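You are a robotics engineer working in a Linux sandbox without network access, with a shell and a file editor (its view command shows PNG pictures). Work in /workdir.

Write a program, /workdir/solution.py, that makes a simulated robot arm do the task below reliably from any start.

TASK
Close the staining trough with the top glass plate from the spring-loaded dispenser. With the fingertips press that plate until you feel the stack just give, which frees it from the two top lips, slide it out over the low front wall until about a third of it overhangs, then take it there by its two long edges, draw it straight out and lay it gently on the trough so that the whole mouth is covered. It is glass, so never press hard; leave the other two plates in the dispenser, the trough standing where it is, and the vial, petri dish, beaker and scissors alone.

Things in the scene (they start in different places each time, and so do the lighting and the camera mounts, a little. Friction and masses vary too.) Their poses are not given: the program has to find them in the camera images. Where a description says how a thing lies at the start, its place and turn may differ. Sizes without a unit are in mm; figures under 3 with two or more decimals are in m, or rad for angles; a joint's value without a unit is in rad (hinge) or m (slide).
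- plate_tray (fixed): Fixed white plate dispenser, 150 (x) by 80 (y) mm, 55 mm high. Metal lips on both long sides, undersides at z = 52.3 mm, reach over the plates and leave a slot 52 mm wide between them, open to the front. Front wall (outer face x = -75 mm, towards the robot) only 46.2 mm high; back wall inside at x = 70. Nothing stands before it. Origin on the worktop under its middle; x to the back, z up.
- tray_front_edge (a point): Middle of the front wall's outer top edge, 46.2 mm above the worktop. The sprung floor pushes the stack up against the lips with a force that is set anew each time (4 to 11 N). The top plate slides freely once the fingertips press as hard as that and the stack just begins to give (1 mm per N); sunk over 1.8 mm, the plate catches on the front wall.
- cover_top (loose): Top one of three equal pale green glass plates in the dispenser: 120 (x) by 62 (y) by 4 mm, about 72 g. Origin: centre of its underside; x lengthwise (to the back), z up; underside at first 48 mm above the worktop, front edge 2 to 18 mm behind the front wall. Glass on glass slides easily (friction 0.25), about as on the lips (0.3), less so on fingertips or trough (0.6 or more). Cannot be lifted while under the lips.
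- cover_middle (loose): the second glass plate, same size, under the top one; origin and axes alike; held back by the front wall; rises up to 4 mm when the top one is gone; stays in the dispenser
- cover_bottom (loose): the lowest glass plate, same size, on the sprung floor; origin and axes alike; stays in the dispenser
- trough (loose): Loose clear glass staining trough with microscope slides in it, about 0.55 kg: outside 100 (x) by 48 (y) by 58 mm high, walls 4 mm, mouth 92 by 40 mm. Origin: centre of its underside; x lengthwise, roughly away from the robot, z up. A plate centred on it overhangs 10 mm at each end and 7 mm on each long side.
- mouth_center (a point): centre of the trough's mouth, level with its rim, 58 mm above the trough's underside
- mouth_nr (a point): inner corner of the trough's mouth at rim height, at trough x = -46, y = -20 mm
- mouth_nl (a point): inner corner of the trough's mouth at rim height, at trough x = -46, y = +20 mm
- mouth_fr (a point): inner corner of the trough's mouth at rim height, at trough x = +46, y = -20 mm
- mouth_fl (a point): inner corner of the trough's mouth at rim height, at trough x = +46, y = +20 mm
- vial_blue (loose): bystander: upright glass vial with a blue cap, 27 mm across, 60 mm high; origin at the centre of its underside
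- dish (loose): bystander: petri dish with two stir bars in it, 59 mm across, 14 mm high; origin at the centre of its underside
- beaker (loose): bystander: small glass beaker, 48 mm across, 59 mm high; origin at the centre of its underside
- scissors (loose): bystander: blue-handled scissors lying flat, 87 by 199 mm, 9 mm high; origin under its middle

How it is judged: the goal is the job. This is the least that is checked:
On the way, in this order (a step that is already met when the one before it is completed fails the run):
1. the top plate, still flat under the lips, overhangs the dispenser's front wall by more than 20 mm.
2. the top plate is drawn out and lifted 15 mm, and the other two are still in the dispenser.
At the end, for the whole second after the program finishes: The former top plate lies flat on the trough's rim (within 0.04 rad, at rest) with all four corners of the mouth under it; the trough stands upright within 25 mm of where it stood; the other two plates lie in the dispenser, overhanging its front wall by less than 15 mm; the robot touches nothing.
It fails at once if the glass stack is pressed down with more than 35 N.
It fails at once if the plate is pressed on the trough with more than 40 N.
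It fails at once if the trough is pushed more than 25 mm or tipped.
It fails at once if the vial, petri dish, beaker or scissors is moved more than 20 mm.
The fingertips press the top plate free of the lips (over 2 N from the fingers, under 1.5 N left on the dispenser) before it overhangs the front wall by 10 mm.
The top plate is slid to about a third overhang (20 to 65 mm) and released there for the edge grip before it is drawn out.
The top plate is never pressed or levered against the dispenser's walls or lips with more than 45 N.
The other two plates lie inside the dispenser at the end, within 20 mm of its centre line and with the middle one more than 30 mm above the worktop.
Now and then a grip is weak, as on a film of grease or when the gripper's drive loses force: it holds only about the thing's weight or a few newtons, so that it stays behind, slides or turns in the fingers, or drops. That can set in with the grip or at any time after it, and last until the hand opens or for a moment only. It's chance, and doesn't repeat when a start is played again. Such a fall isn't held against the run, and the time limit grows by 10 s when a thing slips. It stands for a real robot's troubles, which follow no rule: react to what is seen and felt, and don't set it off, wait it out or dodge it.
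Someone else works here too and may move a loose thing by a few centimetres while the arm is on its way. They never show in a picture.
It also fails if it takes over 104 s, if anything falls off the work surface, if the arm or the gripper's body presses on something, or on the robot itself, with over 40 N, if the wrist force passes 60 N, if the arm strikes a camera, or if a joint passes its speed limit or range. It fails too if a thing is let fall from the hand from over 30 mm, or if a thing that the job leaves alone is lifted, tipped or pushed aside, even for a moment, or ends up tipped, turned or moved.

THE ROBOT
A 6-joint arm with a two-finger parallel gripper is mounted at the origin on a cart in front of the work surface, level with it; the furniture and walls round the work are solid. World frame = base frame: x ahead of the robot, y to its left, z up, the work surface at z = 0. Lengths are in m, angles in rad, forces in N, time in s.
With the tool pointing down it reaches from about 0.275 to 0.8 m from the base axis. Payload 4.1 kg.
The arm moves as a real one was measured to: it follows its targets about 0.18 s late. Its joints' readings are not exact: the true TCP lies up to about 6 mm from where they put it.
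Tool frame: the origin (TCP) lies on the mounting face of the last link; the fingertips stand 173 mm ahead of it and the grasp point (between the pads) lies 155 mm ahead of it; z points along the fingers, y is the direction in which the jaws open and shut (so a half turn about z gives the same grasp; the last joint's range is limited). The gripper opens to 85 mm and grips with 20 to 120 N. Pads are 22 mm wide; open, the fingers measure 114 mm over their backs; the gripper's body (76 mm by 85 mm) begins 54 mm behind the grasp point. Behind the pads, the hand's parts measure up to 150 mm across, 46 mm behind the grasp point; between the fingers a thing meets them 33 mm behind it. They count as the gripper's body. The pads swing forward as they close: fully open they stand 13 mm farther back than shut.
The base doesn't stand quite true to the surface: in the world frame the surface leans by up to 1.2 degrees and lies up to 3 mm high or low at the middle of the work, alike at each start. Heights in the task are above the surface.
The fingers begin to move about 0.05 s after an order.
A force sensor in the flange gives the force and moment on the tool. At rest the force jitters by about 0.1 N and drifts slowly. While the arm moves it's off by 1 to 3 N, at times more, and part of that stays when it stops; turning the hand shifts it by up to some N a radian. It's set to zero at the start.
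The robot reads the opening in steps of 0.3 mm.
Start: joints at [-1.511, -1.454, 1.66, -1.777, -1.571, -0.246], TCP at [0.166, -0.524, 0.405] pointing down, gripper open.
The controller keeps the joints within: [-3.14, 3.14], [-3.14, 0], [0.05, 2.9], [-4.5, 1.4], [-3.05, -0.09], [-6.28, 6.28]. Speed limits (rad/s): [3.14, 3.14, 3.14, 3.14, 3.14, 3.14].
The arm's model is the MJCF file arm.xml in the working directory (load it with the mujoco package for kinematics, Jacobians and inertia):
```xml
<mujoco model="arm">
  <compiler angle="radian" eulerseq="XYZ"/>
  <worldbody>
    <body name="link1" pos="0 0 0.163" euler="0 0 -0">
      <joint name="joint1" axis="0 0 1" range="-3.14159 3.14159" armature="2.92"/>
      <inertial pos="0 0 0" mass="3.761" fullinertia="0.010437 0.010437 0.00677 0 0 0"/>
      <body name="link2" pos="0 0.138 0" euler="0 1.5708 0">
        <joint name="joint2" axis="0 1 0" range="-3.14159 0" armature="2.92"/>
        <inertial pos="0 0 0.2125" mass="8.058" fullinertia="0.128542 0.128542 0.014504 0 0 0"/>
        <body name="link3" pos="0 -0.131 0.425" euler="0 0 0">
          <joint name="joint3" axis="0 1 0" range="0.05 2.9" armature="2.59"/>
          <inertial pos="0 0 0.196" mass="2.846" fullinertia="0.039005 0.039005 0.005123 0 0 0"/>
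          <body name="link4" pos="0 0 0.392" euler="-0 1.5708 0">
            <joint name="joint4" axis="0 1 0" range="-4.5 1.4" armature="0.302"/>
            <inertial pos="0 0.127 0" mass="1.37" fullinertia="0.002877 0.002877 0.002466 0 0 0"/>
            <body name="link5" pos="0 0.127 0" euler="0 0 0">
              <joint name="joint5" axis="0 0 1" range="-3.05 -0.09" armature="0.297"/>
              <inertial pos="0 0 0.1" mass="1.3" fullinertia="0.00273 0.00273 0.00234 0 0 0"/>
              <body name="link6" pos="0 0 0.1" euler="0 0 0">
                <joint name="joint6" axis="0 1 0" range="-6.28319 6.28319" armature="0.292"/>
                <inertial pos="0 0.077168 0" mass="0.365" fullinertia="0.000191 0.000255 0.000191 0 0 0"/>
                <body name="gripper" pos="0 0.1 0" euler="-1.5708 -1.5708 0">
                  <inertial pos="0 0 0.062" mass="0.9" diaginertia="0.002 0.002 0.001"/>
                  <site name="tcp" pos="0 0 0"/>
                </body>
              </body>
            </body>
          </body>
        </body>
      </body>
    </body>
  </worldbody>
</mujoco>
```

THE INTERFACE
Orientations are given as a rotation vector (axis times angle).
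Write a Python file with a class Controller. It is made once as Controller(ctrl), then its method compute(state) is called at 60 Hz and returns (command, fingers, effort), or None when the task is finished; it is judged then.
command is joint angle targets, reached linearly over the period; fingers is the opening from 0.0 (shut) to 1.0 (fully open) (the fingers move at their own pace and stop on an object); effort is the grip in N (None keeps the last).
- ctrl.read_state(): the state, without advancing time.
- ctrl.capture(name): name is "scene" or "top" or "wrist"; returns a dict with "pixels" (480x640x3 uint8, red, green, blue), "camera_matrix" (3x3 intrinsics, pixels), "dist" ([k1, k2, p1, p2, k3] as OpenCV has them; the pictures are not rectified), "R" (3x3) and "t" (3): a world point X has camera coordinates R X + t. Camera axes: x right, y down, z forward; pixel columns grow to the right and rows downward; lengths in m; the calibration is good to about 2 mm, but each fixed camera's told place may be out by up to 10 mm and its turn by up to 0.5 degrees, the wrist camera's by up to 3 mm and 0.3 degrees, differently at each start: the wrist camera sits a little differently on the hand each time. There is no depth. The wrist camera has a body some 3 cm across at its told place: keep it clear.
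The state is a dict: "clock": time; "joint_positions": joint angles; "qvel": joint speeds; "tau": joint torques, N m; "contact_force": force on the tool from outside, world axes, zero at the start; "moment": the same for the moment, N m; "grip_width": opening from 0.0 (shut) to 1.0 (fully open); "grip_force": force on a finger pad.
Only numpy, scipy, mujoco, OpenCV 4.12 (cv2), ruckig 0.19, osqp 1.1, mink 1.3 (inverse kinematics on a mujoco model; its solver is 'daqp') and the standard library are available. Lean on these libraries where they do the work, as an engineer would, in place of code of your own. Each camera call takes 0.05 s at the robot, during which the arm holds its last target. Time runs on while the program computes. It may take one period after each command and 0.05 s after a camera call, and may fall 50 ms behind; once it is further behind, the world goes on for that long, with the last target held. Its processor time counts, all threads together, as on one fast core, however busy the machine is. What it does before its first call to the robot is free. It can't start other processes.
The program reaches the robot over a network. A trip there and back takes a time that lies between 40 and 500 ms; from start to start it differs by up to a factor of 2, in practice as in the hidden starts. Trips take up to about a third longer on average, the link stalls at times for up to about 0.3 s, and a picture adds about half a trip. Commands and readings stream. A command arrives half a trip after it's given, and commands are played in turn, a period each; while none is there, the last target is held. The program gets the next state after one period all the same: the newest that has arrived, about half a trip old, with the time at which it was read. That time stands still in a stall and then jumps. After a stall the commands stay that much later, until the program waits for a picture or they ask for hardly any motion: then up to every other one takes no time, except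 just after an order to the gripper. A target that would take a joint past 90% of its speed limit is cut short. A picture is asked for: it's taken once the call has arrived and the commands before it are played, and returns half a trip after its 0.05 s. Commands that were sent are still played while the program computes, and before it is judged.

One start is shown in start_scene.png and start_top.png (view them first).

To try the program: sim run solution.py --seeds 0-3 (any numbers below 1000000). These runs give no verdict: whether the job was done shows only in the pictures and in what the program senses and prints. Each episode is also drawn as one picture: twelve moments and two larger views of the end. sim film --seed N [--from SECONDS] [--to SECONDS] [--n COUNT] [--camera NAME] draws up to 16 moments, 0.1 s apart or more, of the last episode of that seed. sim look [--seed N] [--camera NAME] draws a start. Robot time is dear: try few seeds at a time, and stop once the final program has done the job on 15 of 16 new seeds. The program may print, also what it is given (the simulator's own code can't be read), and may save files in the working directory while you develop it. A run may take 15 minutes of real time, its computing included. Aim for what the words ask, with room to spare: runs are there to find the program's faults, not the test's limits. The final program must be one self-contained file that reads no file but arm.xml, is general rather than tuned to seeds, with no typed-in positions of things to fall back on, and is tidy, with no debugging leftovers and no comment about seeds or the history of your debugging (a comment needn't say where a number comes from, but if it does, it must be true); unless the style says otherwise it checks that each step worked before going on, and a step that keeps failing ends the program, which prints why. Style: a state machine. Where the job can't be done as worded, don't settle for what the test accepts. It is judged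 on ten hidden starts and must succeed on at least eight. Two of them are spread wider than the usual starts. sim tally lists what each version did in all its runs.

View /workdir/start_scene.png

View /workdir/start_top.png

```bash
cd /workdir; ls -la; sim --help; sim run --help; sim look --help; sim film --help; nproc; python -V
```

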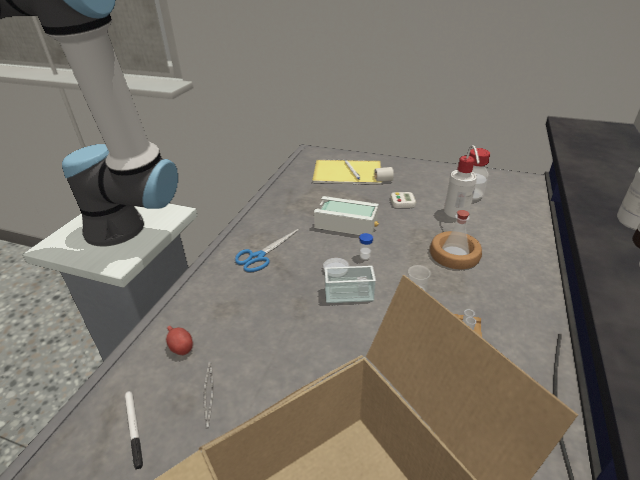

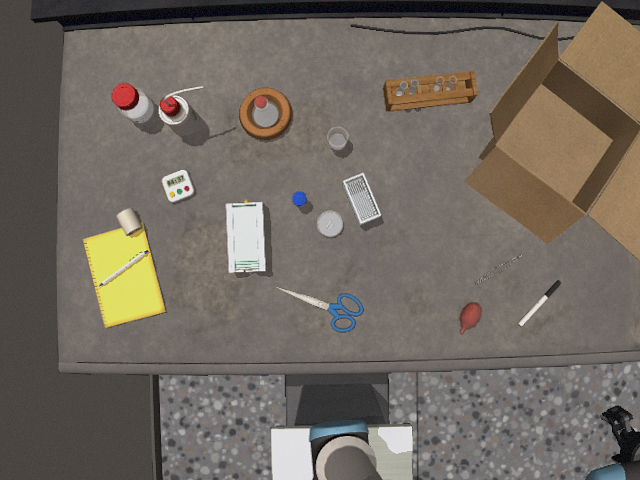

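```text
total 856
drwxr-xr-x  3 agent agent   4096 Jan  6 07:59 .
drwxr-xr-x 23 root  root    4096 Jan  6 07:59 ..
-rw-r--r--  1 agent agent   1903 Jan  1  1970 arm.xml
drwxr-xr-x  2 agent agent   4096 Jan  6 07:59 pics
-rw-r--r--  1 agent agent 350975 Jan  1  1970 start_scene.png
-rw-r--r--  1 agent agent 504492 Jan  1  1970 start_top.png
usage: sim [-h] {run,look,film,tally} ...

positional arguments:
  {run,look,film,tally}

options:
  -h, --help            show this help message and exit
usage: sim run [-h] [--seeds SEEDS] [--film] program

positional arguments:
  program

options:
  -h, --help     show this help message and exit
  --seeds SEEDS
  --film
usage: sim look [-h] [--seed SEED] [--camera CAMERA]

options:
  -h, --help       show this help message and exit
  --seed SEED
  --camera CAMERA
usage: sim film [-h] [--seed SEED] [--from START] [--to STOP] [--n N]
                [--camera CAMERA]

options:
  -h, --help       show this help message and exit
  --seed SEED
  --from START
  --to STOP
  --n N
  --camera CAMERA
4
Python 3.13.15
```

```bash
cd /workdir; for s in 1 2 3 4 5 6; do sim look --seed $s --camera top; done; sim look --seed 1 --camera wrist; sim look --seed 1; ls pics; sim tally
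```

```text
picture: /workdir/pics/look_1.png
picture: /workdir/pics/look_2.png
picture: /workdir/pics/look_3.png
picture: /workdir/pics/look_4.png
picture: /workdir/pics/look_5.png
picture: /workdir/pics/look_6.png
picture: /workdir/pics/look_7.png
picture: /workdir/pics/look_8.png
look_1.png
look_2.png
look_3.png
look_4.png
look_5.png
look_6.png
look_7.png
look_8.png
no runs yet
```

```bash
cd /workdir; python -c "
import cv2,numpy as np
ims=[cv2.imread(f'pics/look_{i}.png') for i in range(1,9)]
print([i.shape for i in ims])
cv2.imwrite('m.png',np.vstack([np.hstack(ims[0:3]),np.hstack(ims[3:6])]))
"
```

View /workdir/m.png

View /workdir/pics/look_7.png

```text
[(480, 640, 3), (480, 640, 3), (480, 640, 3), (480, 640, 3), (480, 640, 3), (480, 640, 3), (480, 640, 3), (480, 640, 3)]
```

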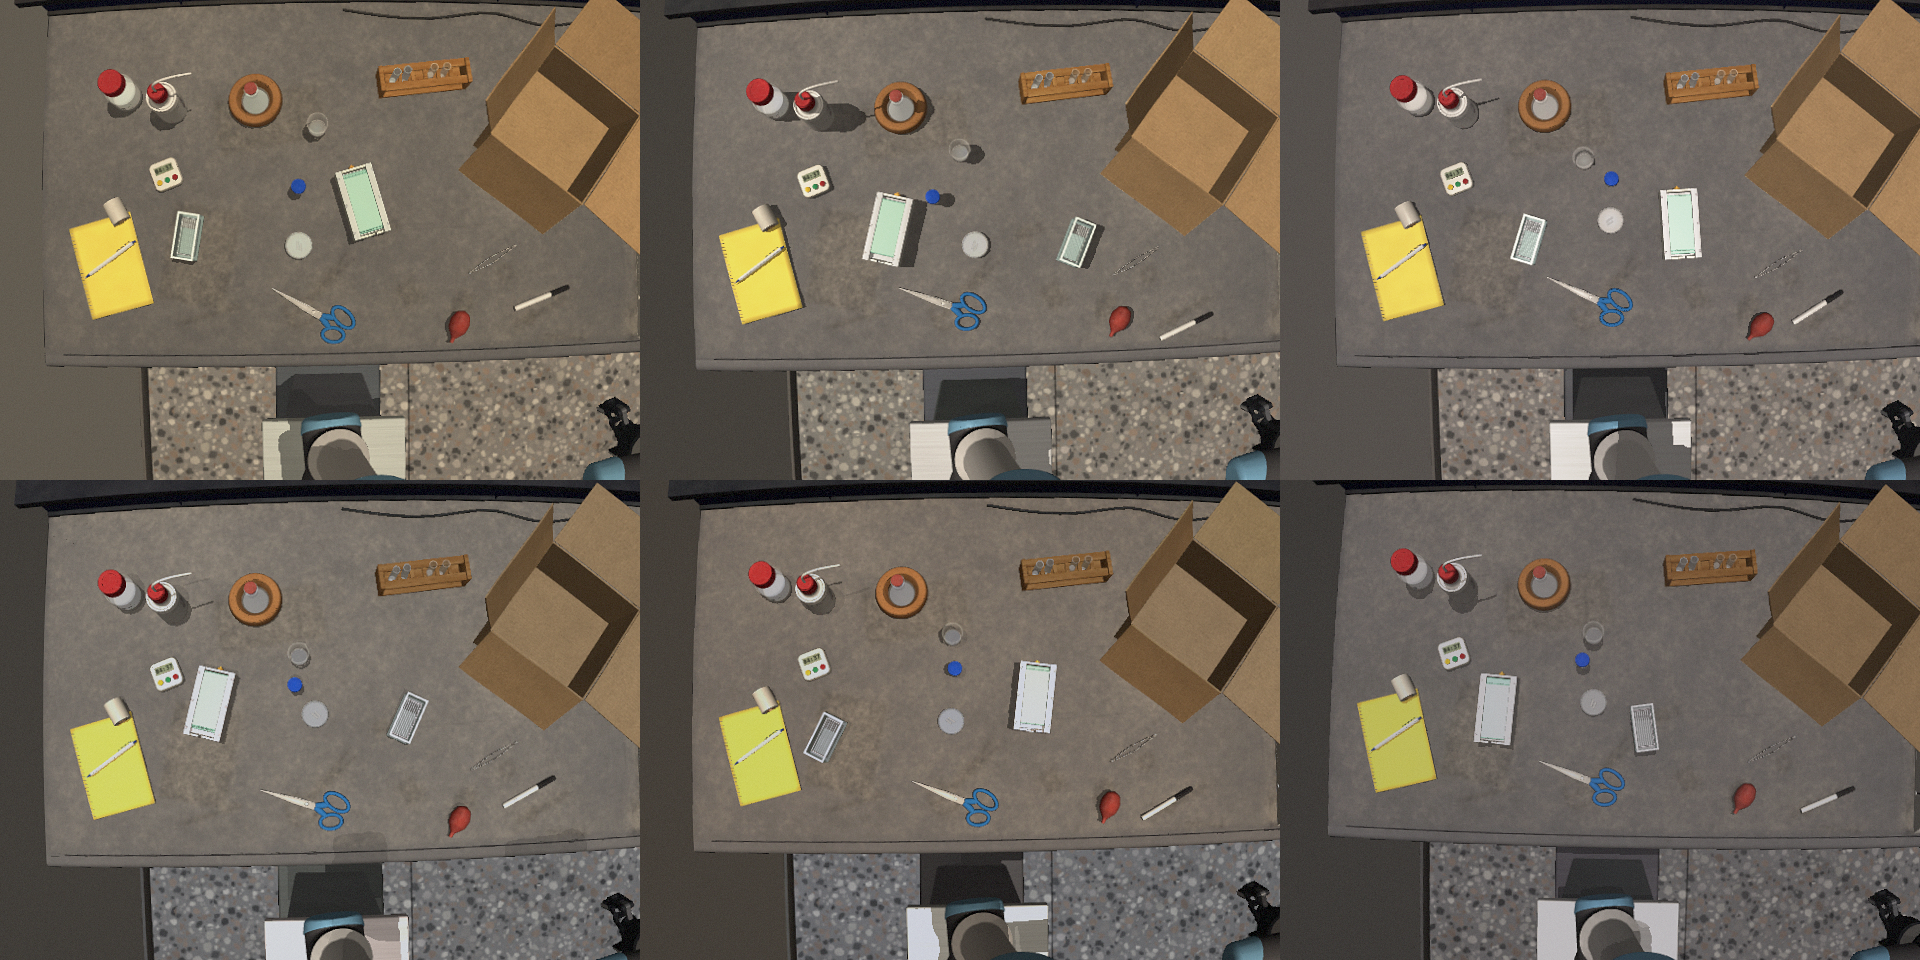

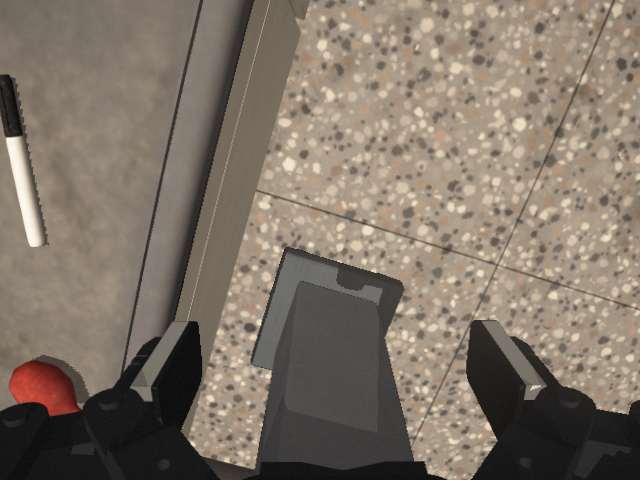

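```bash
cd /workdir; mkdir -p dev data; cat > dev/p0.py <<'E'
import numpy as np, pickle, mujoco, time
np.set_printoptions(precision=4,suppress=True)
class Controller:
    def __init__(s,ctrl):
        s.c=ctrl; s.n=0
        st=ctrl.read_state(); print(st)
        s.q=np.array(st['joint_positions'])
        m=mujoco.MjModel.from_xml_path('arm.xml'); d=mujoco.MjData(m); d.qpos[:]=s.q; mujoco.mj_kinematics(m,d)
        p=d.site_xpos[0]; R=d.site_xmat[0].reshape(3,3); print(p,R)
        for n in ['top','scene','wrist']:
            c=ctrl.capture(n); print(n,c.keys(),ctrl.read_state()['clock']); print(c['camera_matrix'],c['dist']); Rc=np.array(c['R']); t=np.array(c['t']); print(Rc,-Rc.T@t)
            pickle.dump(c,open(f'data/p0_{n}.pkl','wb'))
        print(R.T@Rc.T, R.T@(-Rc.T@t-p))
    def compute(s,st):
        s.n+=1
        print(st['clock'],st['grip_width'],st['contact_force'])
        if s.n>30: return None
        return s.q,0.0,40
E
sim run dev/p0.py --seeds 1
```

```text
seed 1: ran (4.19 s)
  peaks (forces smoothed over 0.04 s; joint_speed as a share of its limit): {'wrist_N': 0.08, 'joint_speed': 0.0}
  printed:
    {'clock': 0.0, 'joint_positions': array([-1.5111, -1.4535,  1.66  , -1.7773, -1.5708, -0.2461]), 'qvel': array([-0.0002,  0.0004, -0.002 , -0.    ,  0.0028,  0.0019]), 'tau': array([  0.2844, -28.319 , -22.537 ,  -2.5252,   0.034 ,   0.0394]), 'contact_force': array([0., 0., 0.]), 'moment': array([0.0061, 0.0041, 0.0023]), 'grip_force': 0.0, 'grip_width': 1.0005386416861828}
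    [ 0.1656 -0.5245  0.4047] [[ 0.3011 -0.9536 -0.    ]
     [-0.9536 -0.3011  0.    ]
     [-0.      0.     -1.    ]]
    top dict_keys(['pixels', 'camera_matrix', 'dist', 'R', 't']) 0.4833
    [[628.2467   0.     321.7049]
     [  0.     628.2467 234.7454]
     [  0.       0.       1.    ]] [-0.1927  0.      0.      0.      0.    ]
    [[-0.0192 -0.9996  0.0186]
     [-0.9995  0.0187 -0.0274]
     [ 0.027  -0.0192 -0.9995]] [0.5158 0.0569 1.3728]
    scene dict_keys(['pixels', 'camera_matrix', 'dist', 'R', 't']) 1.1583
    [[433.6724   0.     318.8594]
     [  0.     433.6724 237.4806]
     [  0.       0.       1.    ]] [-0.0076  0.      0.      0.      0.    ]
    [[ 0.9415  0.3371 -0.0021]
     [ 0.203  -0.5718 -0.7949]
     [-0.2691  0.7479 -0.6068]] [ 0.8672 -0.7026  0.66  ]
    wrist dict_keys(['pixels', 'camera_matrix', 'dist', 'R', 't']) 1.9333
    [[460.2922   0.     322.4677]
     [  0.     460.2922 236.3842]
     [  0.       0.       1.    ]] [-0.0694  0.      0.      0.      0.    ]
    [[-0.9537 -0.3009  0.0003]
     [-0.2876  0.9117  0.2934]
     [-0.0885  0.2797 -0.956 ]] [ 0.1942 -0.5937  0.3749]
    [[-0.0002 -0.956  -0.2934]
     [ 1.     -0.0003  0.0002]
     [-0.0003 -0.2934  0.956 ]] [ 0.0747 -0.0064  0.0298]
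    1.9333 1.0005386416861828 [ 0.0586 -0.2047 -0.2999]
    1.95 1.0005386416861828 [ 0.0804  0.0699 -0.0548]
    1.9583 1.0005386416861828 [ 0.052  -0.4243  0.0794]
    1.975 1.0005386416861828 [ 0.0321 -0.2596 -0.069 ]
    1.9917 1.0005386416861828 [-0.0166  0.1606 -0.1037]
    2.0083 1.0005386416861828 [ 0.3069 -0.2061 -0.4529]
    2.025 1.0005386416861828 [-0.0503 -0.0763  0.0238]
    2.0417 1.0005386416861828 [-0.0033  0.1811  0.023 ]
    2.0583 1.0005386416861828 [-0.1029 -0.0544 -0.0487]
    2.0833 1.0005386416861828 [0.1262 0.2279 0.0399]
    2.1 1.0005386416861828 [0.1195 0.0605 0.6611]
    2.1167 1.0005386416861828 [-0.0151 -0.0161 -0.0388]
    2.1333 1.0005386416861828 [-0.0781  0.0784  0.1809]
    2.15 1.0005386416861828 [-0.1116  0.0133  0.026 ]
    2.1583 1.0005386416861828 [-0.0609 -0.2647 -0.0651]
    2.1583 1.0005386416861828 [-0.0609 -0.2647 -0.0651]
    2.175 1.0005386416861828 [0.0131 0.2236 0.3464]
    2.1917 1.0005386416861828 [-0.1116  0.0599  0.2816]
    2.2083 1.0005386416861828 [ 0.093  -0.1083  0.1112]
    2.225 1.0005386416861828 [0.2428 0.1735 0.2938]
    2.2417 1.0005386416861828 [ 0.1077 -0.1539  0.2169]
    2.2667 1.0005386416861828 [ 0.0422 -0.1467  0.1794]
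    2.2833 1.0005386416861828 [ 0.247   0.0781 -0.0102]
    2.3 1.0005386416861828 [ 0.3167  0.1462 -0.1265]
    2.3167 1.0005386416861828 [0.1904 0.3143 0.1231]
    2.3333 1.0005386416861828 [-0.0773 -0.0798  0.116 ]
    2.35 1.0005386416861828 [ 0.0406 -0.1033 -0.0436]
    2.3583 1.0005386416861828 [ 0.057  -0.1767  0.2724]
    2.3583 1.0005386416861828 [ 0.057  -0.1767  0.2724]
    2.375 1.0005386416861828 [ 0.0815  0.0828 -0.0766]
    2.3917 1.0005386416861828 [-0.1053 -0.184   0.0668]
seed 1 drawn, picture: /workdir/pics/film_1_1.png
1 run
```

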